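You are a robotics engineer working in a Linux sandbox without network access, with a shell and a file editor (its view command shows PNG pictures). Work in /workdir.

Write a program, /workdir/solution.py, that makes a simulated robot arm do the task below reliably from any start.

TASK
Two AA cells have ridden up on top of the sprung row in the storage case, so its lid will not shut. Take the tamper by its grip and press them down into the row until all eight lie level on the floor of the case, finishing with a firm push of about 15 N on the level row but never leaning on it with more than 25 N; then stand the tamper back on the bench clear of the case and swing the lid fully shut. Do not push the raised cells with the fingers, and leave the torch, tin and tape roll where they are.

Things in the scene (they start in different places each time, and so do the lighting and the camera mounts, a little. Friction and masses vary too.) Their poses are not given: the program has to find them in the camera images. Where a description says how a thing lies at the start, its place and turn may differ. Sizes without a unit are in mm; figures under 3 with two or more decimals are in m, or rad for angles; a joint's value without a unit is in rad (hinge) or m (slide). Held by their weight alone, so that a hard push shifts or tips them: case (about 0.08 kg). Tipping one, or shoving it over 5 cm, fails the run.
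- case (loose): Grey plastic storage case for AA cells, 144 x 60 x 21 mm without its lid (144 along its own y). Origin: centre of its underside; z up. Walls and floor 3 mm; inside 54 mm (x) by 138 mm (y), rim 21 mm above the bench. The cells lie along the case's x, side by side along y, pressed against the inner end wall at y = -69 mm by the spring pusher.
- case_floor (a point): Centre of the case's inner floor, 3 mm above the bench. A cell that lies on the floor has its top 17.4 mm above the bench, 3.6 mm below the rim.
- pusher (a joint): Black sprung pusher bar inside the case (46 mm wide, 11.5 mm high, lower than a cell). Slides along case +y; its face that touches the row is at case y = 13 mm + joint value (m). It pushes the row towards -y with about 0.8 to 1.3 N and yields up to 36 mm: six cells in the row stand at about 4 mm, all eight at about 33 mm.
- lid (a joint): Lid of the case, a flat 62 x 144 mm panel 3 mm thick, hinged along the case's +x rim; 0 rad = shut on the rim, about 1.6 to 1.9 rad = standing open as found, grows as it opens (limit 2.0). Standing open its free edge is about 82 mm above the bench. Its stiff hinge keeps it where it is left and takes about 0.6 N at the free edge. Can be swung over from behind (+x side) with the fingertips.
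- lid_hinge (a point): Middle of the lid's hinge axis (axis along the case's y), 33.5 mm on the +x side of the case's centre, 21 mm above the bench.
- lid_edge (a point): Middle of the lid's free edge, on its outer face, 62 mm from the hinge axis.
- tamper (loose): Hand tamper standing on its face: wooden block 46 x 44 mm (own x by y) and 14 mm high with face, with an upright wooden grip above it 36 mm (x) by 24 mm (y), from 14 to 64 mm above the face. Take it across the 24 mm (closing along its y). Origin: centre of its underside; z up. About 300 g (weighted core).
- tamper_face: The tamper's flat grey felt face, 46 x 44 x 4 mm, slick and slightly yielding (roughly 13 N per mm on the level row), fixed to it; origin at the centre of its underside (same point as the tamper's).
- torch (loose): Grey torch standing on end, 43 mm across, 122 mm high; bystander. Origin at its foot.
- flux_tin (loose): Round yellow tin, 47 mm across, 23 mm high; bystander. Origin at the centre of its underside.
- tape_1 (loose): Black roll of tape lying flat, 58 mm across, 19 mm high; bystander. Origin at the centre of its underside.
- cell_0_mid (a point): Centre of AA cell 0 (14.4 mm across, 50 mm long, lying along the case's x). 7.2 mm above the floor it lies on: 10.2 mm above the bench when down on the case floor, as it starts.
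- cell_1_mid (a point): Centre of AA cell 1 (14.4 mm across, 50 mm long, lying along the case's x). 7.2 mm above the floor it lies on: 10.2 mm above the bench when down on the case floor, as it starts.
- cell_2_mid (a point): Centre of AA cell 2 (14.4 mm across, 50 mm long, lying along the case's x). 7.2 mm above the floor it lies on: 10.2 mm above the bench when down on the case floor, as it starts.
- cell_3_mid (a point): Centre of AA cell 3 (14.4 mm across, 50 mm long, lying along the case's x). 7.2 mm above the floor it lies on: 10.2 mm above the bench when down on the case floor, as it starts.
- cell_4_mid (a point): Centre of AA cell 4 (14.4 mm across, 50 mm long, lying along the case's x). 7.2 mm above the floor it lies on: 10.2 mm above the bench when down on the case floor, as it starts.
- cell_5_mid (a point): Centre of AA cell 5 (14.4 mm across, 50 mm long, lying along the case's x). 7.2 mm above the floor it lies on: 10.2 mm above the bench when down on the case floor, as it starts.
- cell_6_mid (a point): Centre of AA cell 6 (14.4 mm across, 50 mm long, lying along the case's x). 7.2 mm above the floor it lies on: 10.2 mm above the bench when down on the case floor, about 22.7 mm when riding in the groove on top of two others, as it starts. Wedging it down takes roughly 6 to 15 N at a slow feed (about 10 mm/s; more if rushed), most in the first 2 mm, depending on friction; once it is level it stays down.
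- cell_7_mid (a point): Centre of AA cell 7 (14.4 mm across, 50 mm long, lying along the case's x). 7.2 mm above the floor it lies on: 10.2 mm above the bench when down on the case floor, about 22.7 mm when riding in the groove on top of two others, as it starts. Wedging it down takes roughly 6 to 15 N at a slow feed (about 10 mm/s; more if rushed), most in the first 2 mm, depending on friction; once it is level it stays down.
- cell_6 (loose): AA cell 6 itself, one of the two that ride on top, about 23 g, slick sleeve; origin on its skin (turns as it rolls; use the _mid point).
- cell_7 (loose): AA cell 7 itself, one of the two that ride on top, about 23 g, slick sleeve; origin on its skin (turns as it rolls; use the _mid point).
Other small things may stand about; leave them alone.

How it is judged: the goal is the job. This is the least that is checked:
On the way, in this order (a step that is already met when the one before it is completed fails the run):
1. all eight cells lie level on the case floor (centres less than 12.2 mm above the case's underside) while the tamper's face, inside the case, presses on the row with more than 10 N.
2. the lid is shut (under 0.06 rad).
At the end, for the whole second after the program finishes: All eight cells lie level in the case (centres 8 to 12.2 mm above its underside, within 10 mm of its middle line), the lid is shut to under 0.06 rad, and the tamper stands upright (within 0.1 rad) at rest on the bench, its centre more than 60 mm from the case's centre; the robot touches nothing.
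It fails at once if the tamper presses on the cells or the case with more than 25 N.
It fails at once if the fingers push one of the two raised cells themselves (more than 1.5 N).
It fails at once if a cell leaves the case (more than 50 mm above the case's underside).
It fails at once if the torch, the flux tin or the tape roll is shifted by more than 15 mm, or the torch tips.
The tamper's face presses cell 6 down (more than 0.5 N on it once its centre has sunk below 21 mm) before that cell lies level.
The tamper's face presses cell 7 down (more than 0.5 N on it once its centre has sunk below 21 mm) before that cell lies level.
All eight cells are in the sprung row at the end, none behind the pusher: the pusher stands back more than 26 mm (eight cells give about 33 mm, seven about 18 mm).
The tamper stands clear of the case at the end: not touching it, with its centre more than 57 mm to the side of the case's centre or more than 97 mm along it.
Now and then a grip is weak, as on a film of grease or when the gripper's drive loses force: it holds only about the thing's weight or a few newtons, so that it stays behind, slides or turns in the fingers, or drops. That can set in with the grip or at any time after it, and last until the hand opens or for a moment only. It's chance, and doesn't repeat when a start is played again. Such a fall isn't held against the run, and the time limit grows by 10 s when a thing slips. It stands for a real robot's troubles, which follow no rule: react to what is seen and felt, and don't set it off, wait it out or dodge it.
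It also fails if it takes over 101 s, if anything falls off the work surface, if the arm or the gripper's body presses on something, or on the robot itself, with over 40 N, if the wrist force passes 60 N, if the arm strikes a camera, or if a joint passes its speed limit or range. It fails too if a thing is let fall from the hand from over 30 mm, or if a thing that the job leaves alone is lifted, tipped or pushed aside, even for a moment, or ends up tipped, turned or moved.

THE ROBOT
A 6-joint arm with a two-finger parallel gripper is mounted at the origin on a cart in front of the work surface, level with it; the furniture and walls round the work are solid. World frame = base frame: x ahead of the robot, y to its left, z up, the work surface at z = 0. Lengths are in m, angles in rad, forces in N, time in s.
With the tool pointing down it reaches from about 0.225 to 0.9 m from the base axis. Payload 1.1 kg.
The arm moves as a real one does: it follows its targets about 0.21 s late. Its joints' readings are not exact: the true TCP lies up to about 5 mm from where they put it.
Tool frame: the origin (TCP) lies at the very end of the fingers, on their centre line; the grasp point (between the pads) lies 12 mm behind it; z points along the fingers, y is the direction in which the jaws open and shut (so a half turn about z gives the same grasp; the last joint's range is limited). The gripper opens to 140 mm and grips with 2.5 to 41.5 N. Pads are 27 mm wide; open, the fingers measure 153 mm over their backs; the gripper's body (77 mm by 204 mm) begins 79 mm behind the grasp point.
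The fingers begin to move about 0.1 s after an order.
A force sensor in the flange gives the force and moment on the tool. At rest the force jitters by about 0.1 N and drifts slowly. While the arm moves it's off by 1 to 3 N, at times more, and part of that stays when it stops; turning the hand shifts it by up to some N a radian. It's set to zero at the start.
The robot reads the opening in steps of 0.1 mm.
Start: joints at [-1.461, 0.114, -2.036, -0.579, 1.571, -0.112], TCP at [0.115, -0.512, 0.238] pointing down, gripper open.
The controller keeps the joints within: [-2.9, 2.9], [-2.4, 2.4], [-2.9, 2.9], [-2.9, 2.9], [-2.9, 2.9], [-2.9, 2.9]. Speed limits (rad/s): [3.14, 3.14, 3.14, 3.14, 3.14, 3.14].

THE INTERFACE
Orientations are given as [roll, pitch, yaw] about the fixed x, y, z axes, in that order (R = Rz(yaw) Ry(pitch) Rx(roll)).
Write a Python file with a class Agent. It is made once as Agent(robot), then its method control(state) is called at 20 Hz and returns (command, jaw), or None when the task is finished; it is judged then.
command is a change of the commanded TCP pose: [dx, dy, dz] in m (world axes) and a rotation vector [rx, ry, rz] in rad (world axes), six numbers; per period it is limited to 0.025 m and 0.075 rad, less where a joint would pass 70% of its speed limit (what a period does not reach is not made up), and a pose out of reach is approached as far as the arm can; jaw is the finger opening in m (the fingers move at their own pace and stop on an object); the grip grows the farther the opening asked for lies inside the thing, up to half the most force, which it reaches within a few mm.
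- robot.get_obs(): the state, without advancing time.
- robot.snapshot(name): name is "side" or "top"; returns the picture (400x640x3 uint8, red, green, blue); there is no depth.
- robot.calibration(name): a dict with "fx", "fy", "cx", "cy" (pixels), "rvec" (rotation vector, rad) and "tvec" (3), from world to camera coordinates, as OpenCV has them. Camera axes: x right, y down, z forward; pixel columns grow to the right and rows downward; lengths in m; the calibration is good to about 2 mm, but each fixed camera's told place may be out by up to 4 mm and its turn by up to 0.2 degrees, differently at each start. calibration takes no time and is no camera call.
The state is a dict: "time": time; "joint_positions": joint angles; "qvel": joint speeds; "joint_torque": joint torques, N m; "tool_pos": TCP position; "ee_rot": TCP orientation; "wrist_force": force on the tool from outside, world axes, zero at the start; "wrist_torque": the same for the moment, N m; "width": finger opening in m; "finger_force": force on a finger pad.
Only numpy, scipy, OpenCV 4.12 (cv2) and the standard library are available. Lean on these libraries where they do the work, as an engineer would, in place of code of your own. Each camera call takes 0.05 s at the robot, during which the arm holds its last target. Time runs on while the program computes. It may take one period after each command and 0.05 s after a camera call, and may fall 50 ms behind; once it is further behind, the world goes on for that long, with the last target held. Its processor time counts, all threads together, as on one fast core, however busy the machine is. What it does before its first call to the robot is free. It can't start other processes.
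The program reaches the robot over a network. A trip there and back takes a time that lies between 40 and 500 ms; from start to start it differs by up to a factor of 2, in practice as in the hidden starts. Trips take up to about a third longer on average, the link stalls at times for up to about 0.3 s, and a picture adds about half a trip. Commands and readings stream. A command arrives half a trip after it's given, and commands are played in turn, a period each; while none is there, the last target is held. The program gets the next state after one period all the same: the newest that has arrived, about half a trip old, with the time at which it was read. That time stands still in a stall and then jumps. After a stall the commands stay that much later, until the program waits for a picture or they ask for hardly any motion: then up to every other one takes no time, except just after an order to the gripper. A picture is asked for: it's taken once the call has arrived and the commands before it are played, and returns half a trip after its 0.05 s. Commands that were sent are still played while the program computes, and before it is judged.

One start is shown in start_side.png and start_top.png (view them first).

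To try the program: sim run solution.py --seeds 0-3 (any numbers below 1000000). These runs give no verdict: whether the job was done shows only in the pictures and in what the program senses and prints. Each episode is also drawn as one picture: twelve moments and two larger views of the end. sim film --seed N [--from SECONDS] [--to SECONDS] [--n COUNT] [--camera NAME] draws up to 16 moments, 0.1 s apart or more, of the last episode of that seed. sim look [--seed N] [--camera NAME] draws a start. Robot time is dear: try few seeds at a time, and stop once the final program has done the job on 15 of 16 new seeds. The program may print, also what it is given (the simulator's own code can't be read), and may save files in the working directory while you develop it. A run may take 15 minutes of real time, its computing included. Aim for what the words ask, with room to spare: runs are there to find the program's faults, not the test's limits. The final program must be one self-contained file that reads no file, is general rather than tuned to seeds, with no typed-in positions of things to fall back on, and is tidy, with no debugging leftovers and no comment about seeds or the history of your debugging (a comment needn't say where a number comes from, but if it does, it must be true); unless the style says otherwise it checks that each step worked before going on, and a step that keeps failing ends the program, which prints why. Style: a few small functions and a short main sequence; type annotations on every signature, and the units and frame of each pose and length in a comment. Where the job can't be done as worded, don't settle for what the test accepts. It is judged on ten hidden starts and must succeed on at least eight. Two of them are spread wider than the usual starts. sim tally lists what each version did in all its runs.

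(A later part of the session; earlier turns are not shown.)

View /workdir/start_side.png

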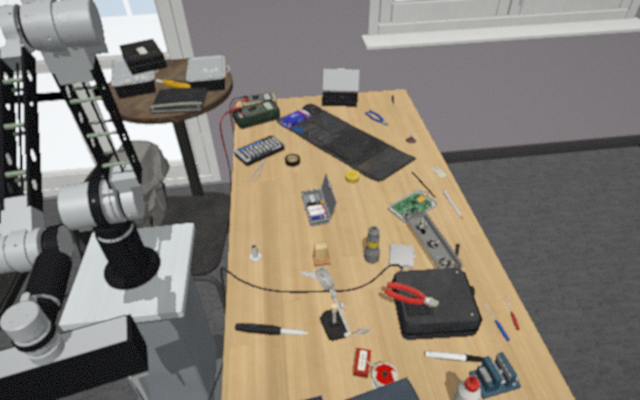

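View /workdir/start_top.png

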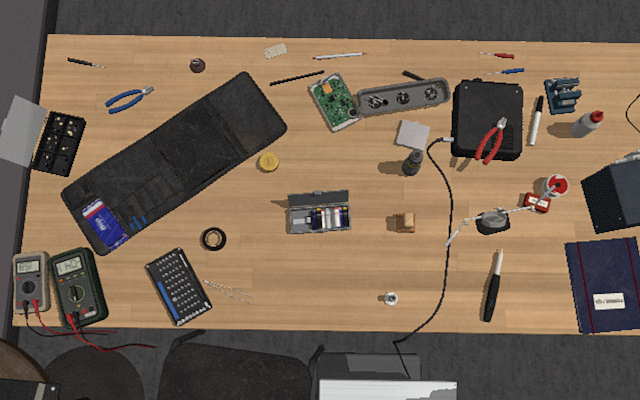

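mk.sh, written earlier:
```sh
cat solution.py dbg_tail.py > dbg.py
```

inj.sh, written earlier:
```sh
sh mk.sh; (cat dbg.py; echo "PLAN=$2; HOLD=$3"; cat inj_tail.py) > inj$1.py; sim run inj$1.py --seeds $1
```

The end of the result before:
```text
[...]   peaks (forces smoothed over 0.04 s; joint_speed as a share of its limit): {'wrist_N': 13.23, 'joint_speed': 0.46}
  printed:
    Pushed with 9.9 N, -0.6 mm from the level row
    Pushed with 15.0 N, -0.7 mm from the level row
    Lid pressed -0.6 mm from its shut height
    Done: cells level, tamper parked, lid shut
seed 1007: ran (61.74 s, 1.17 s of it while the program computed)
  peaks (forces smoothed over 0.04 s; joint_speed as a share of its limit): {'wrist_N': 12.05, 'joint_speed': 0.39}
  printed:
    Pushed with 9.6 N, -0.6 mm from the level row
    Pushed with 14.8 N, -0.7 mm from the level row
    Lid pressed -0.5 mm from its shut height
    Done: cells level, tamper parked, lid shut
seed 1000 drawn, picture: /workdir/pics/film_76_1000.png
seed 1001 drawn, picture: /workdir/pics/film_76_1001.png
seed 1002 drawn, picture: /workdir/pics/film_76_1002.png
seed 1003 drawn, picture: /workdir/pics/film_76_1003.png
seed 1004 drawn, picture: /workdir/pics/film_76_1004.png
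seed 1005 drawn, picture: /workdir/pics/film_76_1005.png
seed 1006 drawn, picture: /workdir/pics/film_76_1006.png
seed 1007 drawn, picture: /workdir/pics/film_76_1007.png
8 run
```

```bash
cd /workdir; sim film --seed 1003 --from 14 --to 32 --n 16 --camera side; sim film --seed 1003 --from 30 --to 70 --n 12 --camera top
```

View /workdir/pics/film_76_1003.png

```text
picture: /workdir/pics/part_6_1003.png
picture: /workdir/pics/part_7_1003.png
```

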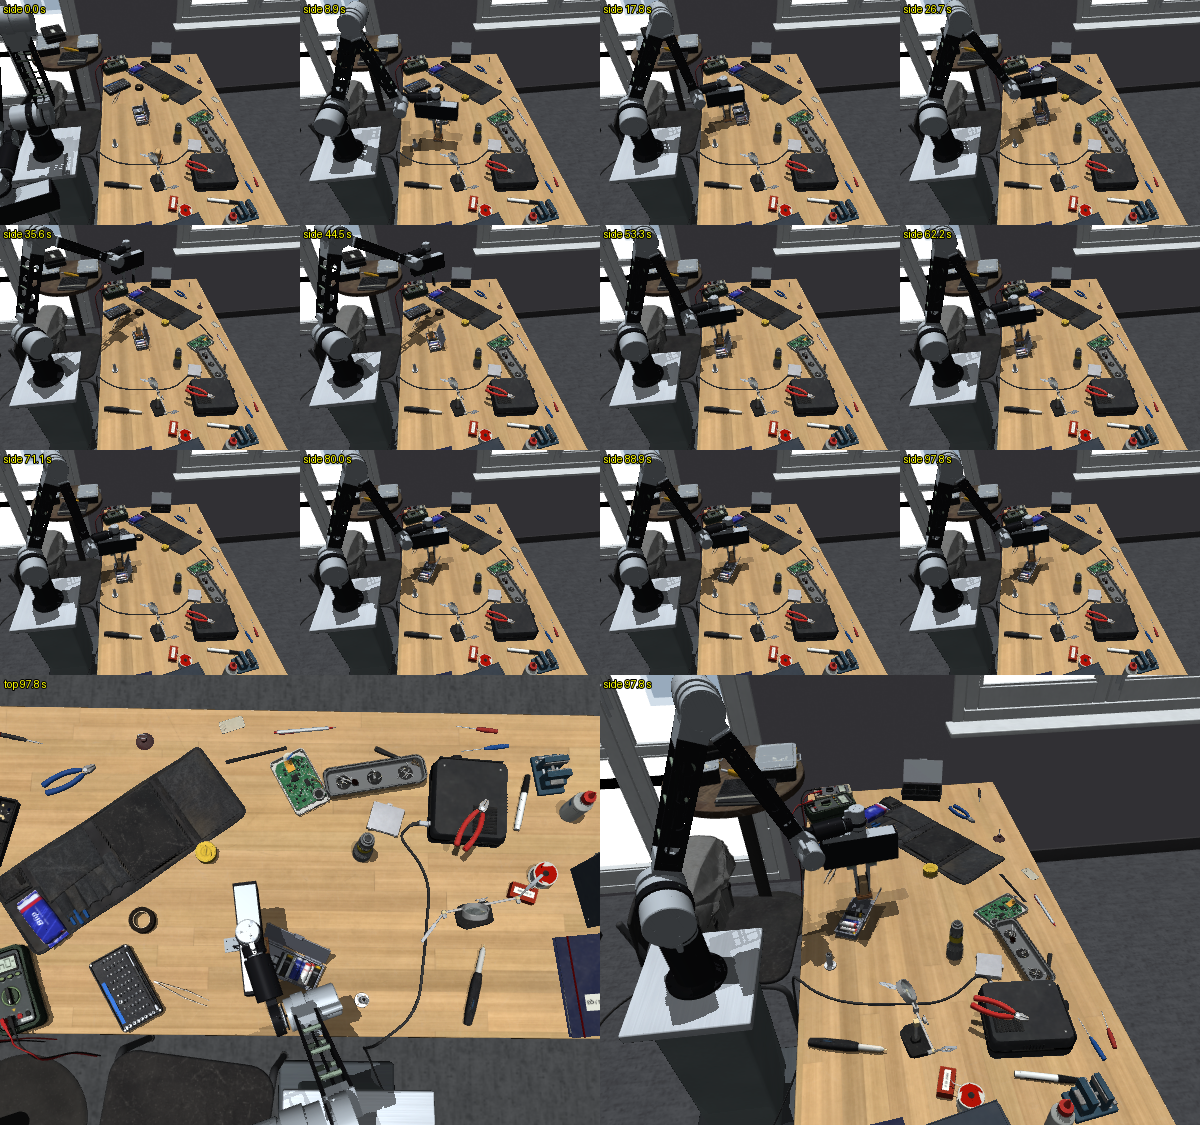

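```bash
cd /workdir; fs=""; for t in 20 21.5 22.5 23.5 25 26.5 27.5 28.5 29.5 30.5 31.5 36; do p=$(sim film --seed 1003 --from $t --to $t --n 1 --camera side | awk '{print $2}'); fs="$fs $p"; done; p=$(sim film --seed 1003 --from 36 --to 36 --n 1 --camera top | awk '{print $2}'); python - $fs $p <<'E'
import sys,cv2,numpy as np
ims=[cv2.imread(f) for f in sys.argv[1:]];print(ims[0].shape)
h,w=ims[0].shape[:2]
out=[cv2.resize(i[int(h*.40):int(h*.60),int(w*.38):int(w*.55)],(400,360),interpolation=cv2.INTER_CUBIC) for i in ims[:-1]]
out[-1]=cv2.resize(ims[-1][int(h*.42):int(h*.68),int(w*.34):int(w*.56)],(400,360),interpolation=cv2.INTER_CUBIC)
cv2.imwrite('z.png',np.vstack([np.hstack(out[i:i+4]) for i in (0,4,8)]))
E
```

View /workdir/z.png

```text
(450, 1200, 3)
```

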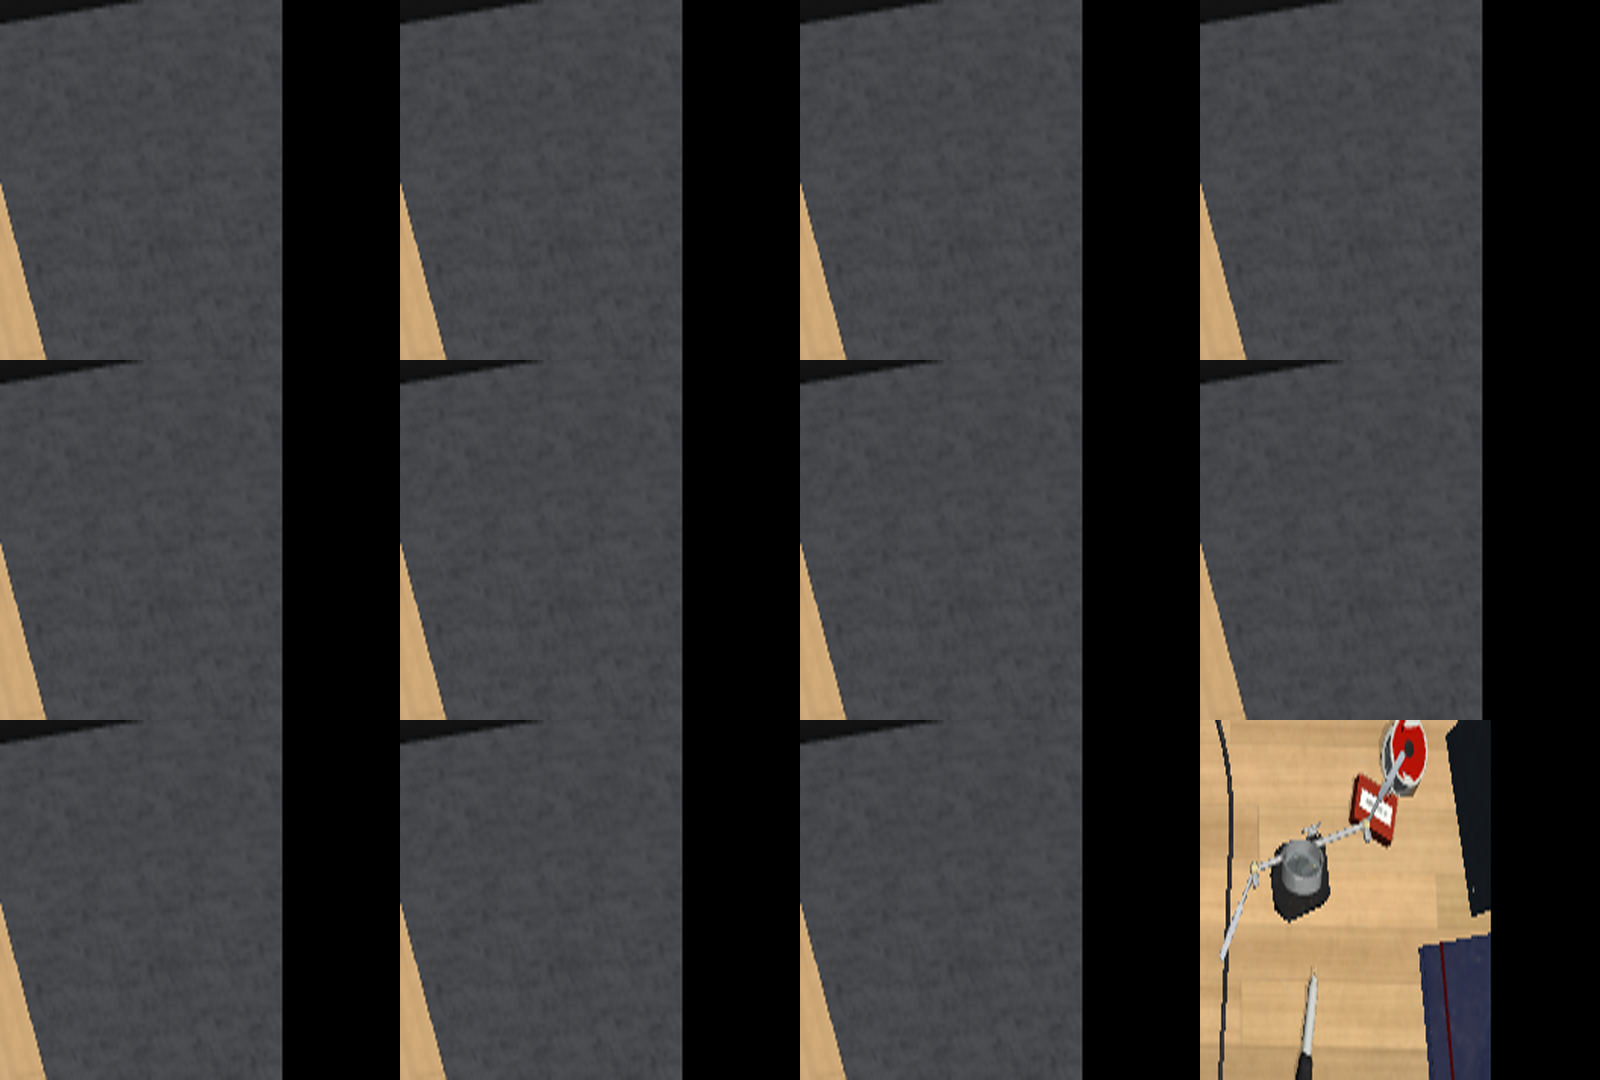

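```bash
cd /workdir && cat solution.py; cat inj.sh mk.sh; sim tally | tail -30
```

View /workdir/pics/film_76_1003.png

```text
"""Tamp two raised AA cells into their case, stand the tamper aside and shut the lid.

The top camera finds the case and the tamper. The tamper is carried low to a free spot beside
the case and gripped there with the fingertips on its block, so that it cannot slide up while
pressing. The side camera then sees tamper and case together, which cancels the errors of the
cameras and of the arm. The whole row is tamped under force control, and the height at which
the tamper stops tells whether the cells are level.

Lengths are in m, angles in rad and forces in N unless marked otherwise. A "pose" is
(x, y, yaw) in the world frame; the case's pose has the lid angle as a fourth number.
"""
from __future__ import annotations

from collections.abc import Callable, Generator
from dataclasses import dataclass
from typing import Any

import cv2
import numpy as np
from scipy.optimize import approx_fprime, least_squares
from scipy.spatial.transform import Rotation

Array = np.ndarray
Span = tuple[float, float]
Steps = Generator[Array, None, Any]    # yields one change of (x, y, z, yaw), world, per period

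# Heights above the bench, m.
LEVEL_Z, RIM_Z, SHUT_Z = 0.0174, 0.021, 0.024   # top of a level cell, the rim, the shut lid
HOVER_Z = 0.036                        # tamper's face, clear of the raised cells
HIGH_GRIP_Z = 0.040                    # TCP, with the gripper's body clear of the torch
TRAVEL_Z = 0.20                        # TCP, clear of everything on the bench
SHOULDER = 0.014                       # top of the tamper's block above its face, m
HINGE = np.array([0.0335, 0.0, 0.021])  # lid hinge, case frame, m
STATIONS = (0.006, -0.036)             # case y, m: two prints of the face span every groove
OPEN, LOOSE, TIGHT = 0.060, 0.028, 0.010   # jaw orders round the tamper's grip, m
EASE = 0.014                           # how much the jaws open to let go, m
TOUCH_N, BED_N, FIRM_N, WEDGE_N = 4.0, 9.0, 15.0, 19.0   # touch, first push, last push, wedging
LIGHTER_N = 1.8                        # most of the tamper's weight
SIGHT_ERROR = 0.006                    # allowed for in the side camera's sight of the tamper, m
TURN_RATE = 0.85                       # mean rate of turning the hand, rad/s
PERIOD = 0.05                          # s

# Bird's-eye maps cover the arm's reach: rows run along world x, columns along world y.
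MAP_ORIGIN = np.array([0.2, -0.5])     # world xy of map cell (0, 0), m
MAP_STEP = 0.0025                      # m per map cell
MAP_SHAPE = (260, 440)
MAP_XY = MAP_ORIGIN + MAP_STEP * np.moveaxis(np.indices(MAP_SHAPE), 0, -1)


class Failure(Exception):
    """A step did not work; the message says why."""


# ---------------------------------------------------------------- shapes

def rot_z(yaw: float) -> Array:
    """3x3 matrix of a turn by yaw (rad) about z."""
    return Rotation.from_rotvec([0, 0, yaw]).as_matrix()


def to_world(pose: Array, points: Any) -> Array:
    """Points (..., 3; m) in the frame of a pose -> world frame."""
    return np.asarray(points) @ rot_z(pose[2]).T + [pose[0], pose[1], 0.0]


def to_local(pose: Array, xy: Array) -> Array:
    """World xy (..., 2; m) -> xy in the frame of a pose."""
    return (xy - pose[:2]) @ rot_z(pose[2])[:2, :2]


def lid_to_case(points: Any, angle: float) -> Array:
    """Points (m) given from the hinge with the lid shut -> case frame, lid open by angle (rad)."""
    return np.asarray(points) @ Rotation.from_rotvec([0, angle, 0]).as_matrix().T + HINGE


def box(x: Span, y: Span, z: Span) -> Array:
    """The six outward-wound faces (6x4x3, m) of a box given by its spans in mm."""
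    corners = np.array([[a, b, c] for a in x for b in y for c in z]) / 1000
    return corners[[[0, 1, 3, 2], [4, 6, 7, 5], [0, 4, 5, 1],
                    [2, 3, 7, 6], [0, 2, 6, 4], [1, 5, 7, 3]]]


# A model is a stack of boxes, back to front, with the warmth (see View) expected of each.
TRAY, LID = box((-30, 30), (-72, 72), (0, 21)), box((-62, 0), (-72, 72), (0, 3))
TAMPER = np.array([box((-23, 23), (-22, 22), (0, 4)), box((-23, 23), (-22, 22), (4, 14)),
                   box((-18, 18), (-12, 12), (14, 64))])
FINGER = box((-13.5, 13.5), (-3.5, 3.5), (14, 105))
CASE_WARMTH, TAMPER_WARMTH = np.array([0.0, 0.0]), np.array([0.6, 1.4, 1.0])
HELD_WARMTH = np.array([0.6, 1.5, 0.0, 1.0, 0.0])


def case_model(pose: Array) -> Array:
    """Tray and lid (world, m) at the case's pose."""
    return to_world(pose, [TRAY, lid_to_case(LID, pose[3])])


def tamper_model(pose: Array) -> Array:
    """Felt, block and grip (world, m) of the tamper standing at a pose."""
    return to_world(pose, TAMPER)


def held_model(pose: Array, hand: Array, z: float, eye: Array) -> Array:
    """Tamper at a pose with its face at height z (m), and the fingers about world xy hand (m),
    as seen from eye (world, m)."""
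    along = np.array([to_local(pose, hand)[0], 0, 0])
    near = np.array([0, 0.0155 * np.sign(to_local(pose, eye[:2])[1]), 0])
    parts = [TAMPER[0], TAMPER[1], FINGER + along - near, TAMPER[2], FINGER + along + near]
    return to_world(pose, parts) + [0, 0, z]


# ---------------------------------------------------------------- vision

class View:
    """One picture with its camera, and colour cues that shadows do not change."""

    def __init__(self, robot: Any, name: str) -> None:
        self.rgb = robot.snapshot(name).astype(np.float32)
        c = robot.calibration(name)
        turn = cv2.Rodrigues(np.asarray(c["rvec"], float))[0]
        lens = np.array([[c["fx"], 0, c["cx"]], [0, c["fy"], c["cy"]], [0, 0, 1]])
        self.matrix = lens @ np.column_stack([turn, c["tvec"]])   # world m -> pixels
        self.eye = -turn.T @ c["tvec"]                            # camera's place, world m
        self.blur = {"top": 0.9, "side": 1.3}[name]               # sigma of an edge, pixels
        log = np.log(cv2.GaussianBlur(self.rgb, (0, 0), 0.7) + 4)
        warmth, redness = log[..., 0] - log[..., 2], log[..., 0] - log[..., 1]
        wood = self.birds_eye(warmth, 0.0) > 0.3
        self.warmth = warmth / np.median(self.birds_eye(warmth, 0.0)[wood])     # grey 0, bench 1
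        self.redness = redness - np.median(self.birds_eye(redness, 0.0)[wood])  # bench 0

    def project(self, points: Array) -> Array:
        """World points (..., 3; m) -> pixels (..., 2; column, row)."""
        p = points @ self.matrix[:, :3].T + self.matrix[:, 3]
        return p[..., :2] / p[..., 2:]

    def birds_eye(self, image: Array, z: float) -> Array:
        """The image resampled on the map grid, in the plane at world height z (m)."""
        grid = np.array([[0, MAP_STEP, MAP_ORIGIN[0]], [MAP_STEP, 0, MAP_ORIGIN[1]],
                         [0, 0, z], [0, 0, 1]])
        return cv2.warpPerspective(image, self.matrix @ grid, MAP_SHAPE[::-1],
                                   flags=cv2.INTER_LINEAR | cv2.WARP_INVERSE_MAP)

    def region(self, points: Array, margin: int) -> Array:
        """Mask of the pixels within margin (pixels) of the outline of world points (m)."""
        hull = cv2.convexHull(self.project(points).reshape(-1, 2).round().astype(np.int32))
        mask = cv2.fillConvexPoly(np.zeros(self.warmth.shape, np.uint8), hull, 1)
        return cv2.dilate(mask, np.ones((2 * margin + 1,) * 2, np.uint8)) > 0

    def coverage(self, model: Array, pixels: Array) -> Array:
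        """Share of each pixel (3xN, homogeneous) in which each box of the model is seen."""
        quads = self.project(model)
        edges = np.roll(quads, -1, axis=2) - quads
        facing = edges[..., 0, 0] * edges[..., 1, 1] < edges[..., 0, 1] * edges[..., 1, 0]
        inward = edges[..., ::-1] * [1, -1] / np.linalg.norm(edges, axis=3, keepdims=True)
        lines = np.concatenate([inward, -(inward * quads).sum(3, keepdims=True)], axis=3)[facing]
        inside = 0.5 + 0.5 * np.tanh((lines * 0.85 / self.blur).astype(np.float32) @ pixels)
        faces = np.maximum(inside[:, :2] + inside[:, 2:] - 1, 0).prod(1)
        cover = np.minimum(np.eye(len(model))[:, facing.nonzero()[0]] @ faces, 1)
        for i in range(1, len(model)):
            cover[:i] *= 1 - cover[i]
        return cover.T


def fit(view: View, model: Callable[[Array], Array], warmth: Array, guesses: Any, mask: Array,
        backdrop: Array | None = None, tries: int = 1) -> tuple[Array, float]:
    """Match model(world x m, y m, then any angles in rad) to the masked pixels, refining the best
    guesses. Returns the parameters and the share of the backdrop's misfit that is left."""
    rows, columns = mask.nonzero()
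    pixels = np.array([columns, rows, np.ones_like(rows)], np.float32)
    seen = np.clip(view.warmth[mask], 0, 1.7)
    behind = np.ones(len(seen)) if backdrop is None else np.clip(backdrop[mask], 0, 1.05)
    unit = np.array([0.002, 0.002, 0.03, 0.05])[:len(guesses[0])]

    def misfit(parameters: Array) -> Array:
        cover = view.coverage(model(parameters), pixels)
        cover = np.column_stack([cover, behind * (1 - cover.sum(1))])
        error = seen - cover @ np.append(warmth, 1)
        # The lighting shifts each part's warmth a little.
        return error - cover @ np.linalg.solve(cover.T @ cover + 8 * np.eye(len(warmth) + 1), cover.T @ error)

    def refine(guess: Array) -> tuple[float, Array]:
        def residual(steps: Array) -> Array:
            return misfit(guess + steps * unit)
        best = least_squares(residual, 0 * unit, lambda steps: approx_fprime(steps, residual, 0.05),
                             loss="soft_l1", f_scale=0.1, ftol=1e-4, xtol=1e-2, max_nfev=15)
        return best.cost, guess + best.x * unit

    ranked = sorted(np.asarray(guesses), key=lambda guess: np.abs(misfit(guess)).sum())
    _, best = min(map(refine, ranked[:tries]), key=lambda result: result[0])
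    return best, float(np.sum(misfit(best) ** 2) / np.sum((seen - behind) ** 2))


def share(image: Array, yaw: float, x: Span, y: Span) -> Array:
    """Mean of a map over a rectangle (spans in mm, turned by yaw in rad) about every map cell."""
    reach = int(np.hypot(max(np.abs(x)), max(np.abs(y))) / 1000 / MAP_STEP) + 1
    cells = np.moveaxis(np.mgrid[-reach:reach + 1, -reach:reach + 1], 0, -1)
    local = cells @ rot_z(yaw)[:2, :2] * MAP_STEP * 1000
    kernel = ((local >= (x[0], y[0])) & (local <= (x[1], y[1]))).all(2).astype(np.float32)
    return cv2.filter2D(image.astype(np.float32), -1, kernel / kernel.sum())


def peak(score: Array) -> Array:
    """World xy (m) of the highest value of a map."""
    return MAP_XY[np.unravel_index(np.argmax(score), MAP_SHAPE)]


def lookup(image: Array, xy: Array) -> Array:
    """Values of a map at world xy (..., 2; m)."""
    cell = np.clip(np.round((xy - MAP_ORIGIN) / MAP_STEP).astype(int), 0, np.array(MAP_SHAPE) - 1)
    return image[cell[..., 0], cell[..., 1]]


def find_case(top: View, search: Array) -> Array:
    """Pose of the open case: a grey oblong with bench round it, and at one end the stripes of the
    cells with their red and gold caps. search is a map of where it may be."""
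    warmth = top.birds_eye(top.warmth, RIM_Z)
    light = top.birds_eye(np.log(top.rgb[..., 1] + 20), RIM_Z)
    stripes = np.minimum(np.abs(light - cv2.GaussianBlur(light, (0, 0), 3)) * 5, 1)
    grey, caps, row = warmth < 0.62, warmth > 1.25, ((-25, 27), (-69, 17))
    yaws = np.radians(np.arange(-75, 76, 7.5))
    scores = np.array([3.2 * (share(grey, yaw, (-32, 45), (-74, 74)) - share(grey, yaw, (-46, 45), (-88, 88)))
                       + 0.5 * share(stripes, yaw, *row) + np.minimum(20 * share(caps, yaw, *row), 0.3)
                       for yaw in yaws])
    xy = peak(np.where(search, scores.max(0), -np.inf))
    guess = np.array([*xy, yaws[lookup(scores.argmax(0), xy)], 1.75])
    pose, left = fit(top, case_model, CASE_WARMTH, [guess], top.region(case_model(guess), 6))
    if left > 0.5:
        raise Failure("no open case in the top picture")
    return pose


def find_tamper(top: View, search: Array) -> Array:
    """Pose of the standing tamper: a square that is a little redder than the bench.
    search is a map of where it may be."""
    warmth, redness = (top.birds_eye(cue, SHOULDER) for cue in (top.warmth, top.redness))
    bench = cv2.medianBlur(np.clip(warmth * 100, 100, 255).astype(np.uint8), 31) / 100
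    block = np.clip((warmth - bench - 0.05) * 6, 0, 1) * (redness > 0.03) * (redness < 0.35)
    foreign = np.abs(warmth - 1.25) > 0.6
    score = share(block - foreign, 0, (-25, 25), (-25, 25)) - share(block, 0, (-45, 45), (-45, 45))
    xy = peak(np.where(search, score, -np.inf))
    guesses = [(*(xy + (dx, dy)), yaw) for dx in (0, 0.006, 0.012) for dy in (-0.003, 0.003)
               for yaw in np.arange(12) * np.pi / 12]
    mask = top.region(tamper_model(np.array([*xy, 0.0])), 6) & (top.warmth > 0.75)
    pose, left = fit(top, tamper_model, TAMPER_WARMTH, guesses, mask, tries=6)
    if left > 0.6:
        raise Failure("no standing tamper in the top picture")
    return pose


def row_is_full(top: View, case: Array) -> bool:
    """Whether the black pusher stands where eight cells put it, with bare floor behind it."""
    points = [[(x, y, 14.5) for x in (-20, -16, -12, 12, 16, 20)] for y in range(45, 63)]   # case, mm
    pixels = top.project(to_world(case, np.array(points) / 1000)).astype(np.float32)
    light = np.median(cv2.remap(top.rgb.mean(2), pixels, None, cv2.INTER_LINEAR), axis=1)
    return bool(light[:6].min() < 0.85 * light[9:].max())


def solid_at(top: View, side: View, case: Array, heights: Span) -> Array:
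    """Map of the things, other than the case, that both views show at both world heights (m)."""
    grey = np.all([view.birds_eye(view.warmth, z) < 0.65 for view in (top, side) for z in heights], axis=0)
    _, labels, stats, _ = cv2.connectedComponentsWithStats(grey.astype(np.uint8))
    area = stats[labels, cv2.CC_STAT_AREA] * MAP_STEP ** 2     # wide patches are only flat and dark
    beside_case = (np.abs(to_local(case, MAP_XY)) > (0.06, 0.078 + heights[0] / 6)).any(2)
    return grey & (area > 0.012 ** 2) & (area < 0.06 ** 2) & beside_case


@dataclass
class Scene:
    """What one look from both cameras shows, with the hand out of the way."""
    top: View
    side: View
    case: Array         # pose by the top camera
    case_by_side: Array  # pose by the side camera
    tamper: Array       # pose by the top camera
    room: Array         # map: distance to the nearest thing other than the tamper, m
    tall: Array         # map: what the gripper's body could hit with the fingertips low down
    overhead: Array     # map: what it could hit even at the high grip


def survey(robot: Any, last: Scene | None = None) -> Scene:
    """Look with both cameras and find the case, the tamper and the free bench.
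    After the last look, things can only have gone where the hand took or nudged them."""
    top, side = View(robot, "top"), View(robot, "side")
    distance = np.linalg.norm(MAP_XY - last.case[:2], axis=2) if last else np.zeros(MAP_SHAPE)
    tamper_range = np.linalg.norm(last.tamper[:2] - last.case[:2]) if last else 0.0
< truncated lines 285-478 >
...nd jaw opening (m), or None at the end."""
        self.arm.update(state)
        try:
            dx, dy, dz, turn = next(self.sequence)
        except StopIteration:
            return None
        except Failure as failure:
            print(f"Stopped: {failure}")
            return None
        return [dx, dy, dz, 0.0, 0.0, turn], self.arm.jaw

    def main(self) -> Steps:
        """The whole job."""
        self.scene = survey(self.robot)
        for tries_left in (2, 1, 0):
            try:
                yield from self.level_cells()
                break
            except Failure as failure:
                if not tries_left:
                    raise
                print(f"Trying again: {failure}")
                yield from self.look_again()
        if not ((yield from self.shut_lid()) or (yield from self.shut_lid())):
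            raise Failure("the lid does not shut")
        print("Done: cells level, tamper parked, lid shut")

    def level_cells(self) -> Steps:
        """Fetch the tamper, tamp the row, stand the tamper beside the case and check the result."""
        case = self.scene.case
        yaw = choose_yaw(case[2] + np.array([-0.5, 0.5]) * np.pi, to_world(case, [-0.077, 0, 0])[:2],
                         self.scene.overhead)
        spot = choose_spot(self.scene, yaw)
        yield from self.fetch_tamper(spot, yaw)
        yield from self.seat_tamper()
        try:
            while self.stations:
                yield from self.tamp(self.stations[0], BED_N if self.stations[1:] else FIRM_N)
                self.stations.pop(0)
        except Failure:
            if self.arm.holds():
                yield from self.park(spot)
            raise
        yield from self.park(spot)
        yield from self.look_again()
        if not row_is_full(self.scene.top, self.scene.case):
            self.stations = list(STATIONS)
            raise Failure("the row does not hold eight cells")
        if (np.abs(to_local(self.scene.case, self.scene.tamper[:2])) < (0.062, 0.102)).all():
            raise Failure("the tamper stands too near the case")

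    def look_again(self) -> Steps:
        """Let go, take the hand to the far side of the case from the side camera, and survey."""
        arm = self.arm
        if arm.holds():
            yield from arm.touch()
        yield from arm.let_go()
        yield from arm.follow(arm.at_height(max(arm.target[2], 0.13)), 0.2)
        arm.jaw = OPEN
        aside = self.scene.case[:2] + (-0.03, 0.3)                   # world xy, m
        aside[0] = min(aside[0], np.sqrt(max(0.74 ** 2 - aside[1] ** 2, 0.3 ** 2)))     # within reach
        turn = np.arctan2(*aside[::-1]) - np.arctan2(*arm.target[1::-1])
        yield from arm.move([*aside, TRAVEL_Z, arm.target[3] + turn], 0.3)
        self.scene = survey(self.robot, self.scene)

    def fetch_tamper(self, spot: Array, press_yaw: float) -> Steps:
        """Bring the tamper to the spot (world xy, m), held across its 24 mm at tool yaw press_yaw (rad).
        Where the gripper has no room for that, it is moved there crosswise and then taken anew."""
        arm, pose = self.arm, self.scene.tamper
        yield from self.take_tamper(pose, press_yaw, TRAVEL_Z)
        crosswise = arm.state["width"] > 0.03
        yaws = press_yaw + np.array([-0.5, 0.5] if crosswise else [0.0]) * np.pi
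        yaw = choose_yaw(sorted(yaws, key=lambda yaw: abs(yaw - arm.target[3])), spot, self.scene.overhead)
        goal = np.array([*spot, HIGH_GRIP_Z + 0.008, yaw])
        yield from arm.follow(arm.at_height(goal[2]), 0.03)
        yield from arm.move(plan_carry(self.scene, arm.target, goal), 0.12)
        if not arm.holds():
            raise Failure("the tamper was lost on the way")
        yield from arm.touch()
        if crosswise:
            yield from arm.let_go()
            yield from arm.follow(arm.at_height(0.085), 0.1)
            yield from arm.set_jaw(OPEN)
            yield from self.take_tamper(np.r_[spot, press_yaw], press_yaw, 0.085)

    def take_tamper(self, pose: Array, near_yaw: float, approach_z: float) -> Steps:
        """Come in at world height approach_z (m) and grip the tamper at its pose high up, if there is
        room across its 24 mm, with the tool turned as near to near_yaw (rad) as may be."""
        arm, xy = self.arm, pose[:2]
        quarters = sorted(range(-6, 7), key=lambda n: (n % 2, abs(pose[2] + n * np.pi / 2 - near_yaw)))
        yaw = choose_yaw(pose[2] + np.array(quarters) * np.pi / 2, xy, self.scene.overhead)
        yield from arm.follow([*xy, approach_z, yaw], 0.3)
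        yield from arm.move([*xy, 0.08, yaw], 0.2)
        limit = arm.lift + 6
        if not (yield from arm.follow([*xy, HIGH_GRIP_Z, yaw], 0.05, lambda: arm.lift > limit)):
            raise Failure("something is in the way of the hand")
        yield from arm.settle()
        yield from self.grip(seated=False)

    def grip(self, seated: bool = True) -> Steps:
        """Grip the resting tamper, if seated with the fingertips on its block, afresh if it feels weak."""
        arm = self.arm
        for _ in range(3):
            if seated:
                yield from arm.set_jaw(LOOSE)
                yield from arm.touch()
            yield from arm.set_jaw(TIGHT)
            if arm.gripping():
                return
            if not arm.holds():
                break
            print(f"Weak grip, {arm.state['finger_force']:.1f} N; gripping afresh")
            yield from arm.let_go()
        raise Failure("no firm hold of the tamper")

    def seat_tamper(self) -> Steps:
        """Slide the fingers down to the block of the tamper standing between them and grip it there;
        that gives the bench's height. Then see where the tamper is, by the side camera."""
        arm = self.arm
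        yield from arm.set_jaw(LOOSE)
        yield from arm.move(arm.at_height(SHOULDER + 0.007), 0.04)
        yield from self.grip()
        self.bench_z = arm.tcp[2] - SHOULDER
        self.offset, self.hand_offset = self.scene.case[:2] - self.scene.case_by_side[:2], None
        self.offset = self.hand_offset = self.offset - self.locate_tamper()

    def locate_tamper(self) -> Array:
        """World xy (m) by which the freshly gripped tamper is off from where it should be."""
        shift = self.sight_tamper([(0.005 * i, 0.005 * j) for i in range(-2, 3) for j in range(-4, 5)])
        if shift is None:
            raise Failure("the side camera does not see the tamper in the hand")
        return shift

    def sight_tamper(self, shifts: Any) -> Array | None:
        """World xy (m) by which the side camera sees the held tamper off from where it should be,
        or None if it does not see it; shifts (world xy, m) are the places to search."""
        side, tcp, yaw = View(self.robot, "side"), self.arm.tcp, self.arm.target[3]

        def model(shift: Array) -> Array:
            pose = np.r_[tcp[:2] - self.offset + shift, yaw]
            hand = pose[:2] if self.hand_offset is None else tcp[:2] - self.hand_offset
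            return held_model(pose, hand, tcp[2] - self.bench_z - SHOULDER, side.eye)

        mask = side.region(np.array([model(np.array(shift))[:2] for shift in shifts]), 3)
        shift, left = fit(side, model, HELD_WARMTH, shifts, mask, self.scene.side.warmth, tries=2)
        return shift if left < 0.6 else None

    def tamper_in_place(self) -> bool:
        """Whether the tamper is held firmly and seen where it belongs. One that has slid down seems nearer."""
        shift = self.sight_tamper([(0, -0.005 * i) for i in range(9)])
        leeway = SIGHT_ERROR + np.linalg.norm(self.offset - self.hand_offset) / 3   # fingers hide more of it
        return self.arm.gripping() and shift is not None and np.linalg.norm(shift) < leeway

    def recover(self) -> Steps:
        """Follow a slipping tamper down, let go, grip it again, hoist it and see where it now sits."""
        arm = self.arm
        for _ in range(3):
            if not arm.holds():
                raise Failure("the tamper has left the fingers")
            print("The tamper is slipping; gripping it again")
            yield from arm.touch()
            yield from arm.let_go()
            empty = arm.lift
            yield from self.grip()
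            yield from arm.move(arm.at_height(self.bench_z + SHOULDER + HOVER_Z), 0.05)
            if arm.gripping() and arm.lift < empty - LIGHTER_N:
                self.offset = self.offset - self.locate_tamper()
                return
        raise Failure("the tamper keeps slipping")

    def hoist(self) -> Steps:
        """Raise the tamper clear of the raised cells and make sure that it came along."""
        if self.arm.gripping():
            yield from self.arm.move(self.arm.at_height(self.bench_z + SHOULDER + HOVER_Z), 0.05)
        if not self.tamper_in_place():
            yield from self.recover()

    def carry(self, x: float, y: float) -> Steps:
        """Take the hoisted tamper to case (x, y) (m), stopping to look if it feels light or loose.
        False if it slipped on the way; it has then been hoisted again where it landed."""
        arm, arrived = self.arm, False
        goal = np.r_[to_world(self.scene.case_by_side, [x, y, 0])[:2] + self.offset, arm.target[2:]]
        while not arrived:
            limit = arm.lift + LIGHTER_N
            arrived = yield from arm.follow(goal, 0.04, lambda: arm.lift > limit or not arm.gripping())
            yield from arm.settle()
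            if not self.tamper_in_place():
                yield from self.recover()
                return False
        return True

    def push(self, force: float) -> Steps:
        """Wedge down what lies under the hoisted tamper and push with force (N).
        True if that force is reached at the height of the level row."""
        arm, zero = self.arm, self.arm.lift
        face = self.bench_z + SHOULDER                 # TCP height with the face on the bench, m
        if not (yield from arm.feed(WEDGE_N, 0.005, face + RIM_Z + 0.004, zero)):
            yield from arm.feed(force, 0.0035, face + LEVEL_Z - 0.005, zero)
            yield from arm.wait(0.8 if force == FIRM_N else 0.1)
        load, excess = arm.lift - zero, arm.tcp[2] - face - LEVEL_Z
        yield from arm.relax()
        print(f"Pushed with {load:.1f} N, {excess * 1000:+.1f} mm from the level row")
        return excess < (RIM_Z - LEVEL_Z) / 2 and load > force - 2.5

    def tamp(self, y: float, force: float) -> Steps:
        """Press the row level under the tamper at case y (m), ending with force (N)."""
        across = [0.0, -0.0045, 0.0045]                # case x, m: to feel for the way past the rim
        for _ in range(5):
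            yield from self.hoist()
            outside = np.any(np.abs(to_local(self.scene.case, self.arm.target[:2])) > (0.04, 0.08))
            if not (yield from self.carry(across[0], y)):
                if outside:
                    raise Failure("the slip may have moved the case")
                continue
            if (yield from self.push(force)):
                return
            stuck = self.arm.tcp[2]
            yield from self.grip()
            if self.arm.tcp[2] > stuck - 0.001:        # else it had only slid in the fingers
                across.append(across.pop(0))
        raise Failure("the row does not go level")

    def park(self, spot: Array) -> Steps:
        """Bring the held tamper to just above the bench at the spot (world xy, m)."""
        yield from self.hoist()
        for _ in range(3):
            if (yield from self.carry(*to_local(self.scene.case, spot))):
                return (yield from self.arm.move(self.arm.at_height(self.bench_z + SHOULDER + 0.005), 0.04))
        raise Failure("the tamper keeps slipping")

    def shut_lid(self) -> Steps:
        """Swing the lid over from behind with the closed fingertips and press it home.
        True if it stops at the height of the shut lid."""
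        arm, case = self.arm, self.scene.case
        yaw = choose_yaw(case[2] + np.array([-0.5, 0.5, 0.0]) * np.pi, case[:2], self.scene.tall)
        tip = np.array([0.0135 if yaw == case[2] else 0.0065, 0, 0])    # TCP from the leading corner
        arc = [lid_to_case([-0.048, 0, 0.003], angle) + tip for angle in np.linspace(np.pi / 2, 0.12, 12)]
        behind = lid_to_case([-0.062, 0, 0.003], max(case[3], np.pi / 2) + 0.1)[0] + tip[0] + 0.014
        path = to_world(case, [[behind, 0, 0.14], [behind, 0, arc[0][2]], *arc])     # world, m
        path += [*(self.scene.case_by_side[:2] + self.hand_offset - case[:2]), self.bench_z]
        path = np.column_stack([path, np.full(len(path), yaw)])
        arm.jaw = 0.0
        yield from arm.move(path[0], 0.3)
        yield from arm.move(path[1], 0.12)
        zero = arm.lift
        yield from arm.follow(path[2:], 0.035, lambda: arm.lift > zero + 8)
        yield from arm.settle()
        excess = (yield from arm.touch(self.bench_z + SHUT_Z - 0.004)) - self.bench_z - SHUT_Z
        yield from arm.move(arm.at_height(0.11), 0.12)
        print(f"Lid pressed {excess * 1000:+.1f} mm from its shut height")
        return excess < 0.002
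sh mk.sh; (cat dbg.py; echo "PLAN=$2; HOLD=$3"; cat inj_tail.py) > inj$1.py; sim run inj$1.py --seeds $1
cat solution.py dbg_tail.py > dbg.py
versions 1-10: 53 runs
version 11, dbg.py: 1 runs, on seeds 21; peak wrist force 13 N, highest fall 0 mm, largest shift of a thing to be left alone 0 mm
version 12, inj21.py: 1 runs, on seeds 21; peak wrist force 17 N, highest fall 1 mm, largest shift of a thing to be left alone 0 mm
version 13, inj22.py: 1 runs, on seeds 22; peak wrist force 15 N, highest fall 0 mm, largest shift of a thing to be left alone 0 mm
version 14, inj21.py: 1 runs, on seeds 21; peak wrist force 13 N, highest fall 0 mm, largest shift of a thing to be left alone 0 mm
version 15, inj22.py: 1 runs, on seeds 22; peak wrist force 16 N, highest fall 0 mm, largest shift of a thing to be left alone 0 mm
version 16, inj23.py: 1 runs, on seeds 23; peak wrist force 62 N, highest fall 0 mm, largest shift of a thing to be left alone 0 mm
version 17, inj22.py: 1 runs, on seeds 22; peak wrist force 16 N, highest fall 10 mm, largest shift of a thing to be left alone 0 mm
version 18, inj24.py: 1 runs, on seeds 24; peak wrist force 12 N, highest fall 0 mm, largest shift of a thing to be left alone 0 mm
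version 19, inj25.py: 1 runs, on seeds 25; peak wrist force 14 N, highest fall 0 mm, largest shift of a thing to be left alone 0 mm
version 20, dbg.py: 3 runs, on seeds 29,32,49; peak wrist force 41 N, highest fall 0 mm, largest shift of a thing to be left alone 0 mm
version 21, dbg.py: 3 runs, on seeds 10,29,49; peak wrist force 20 N, highest fall 0 mm, largest shift of a thing to be left alone 0 mm
version 22, solution.py as it stands: 8 runs, on seeds 1000-1007; peak wrist force 42 N, highest fall 1 mm, largest shift of a thing to be left alone 0 mm
```

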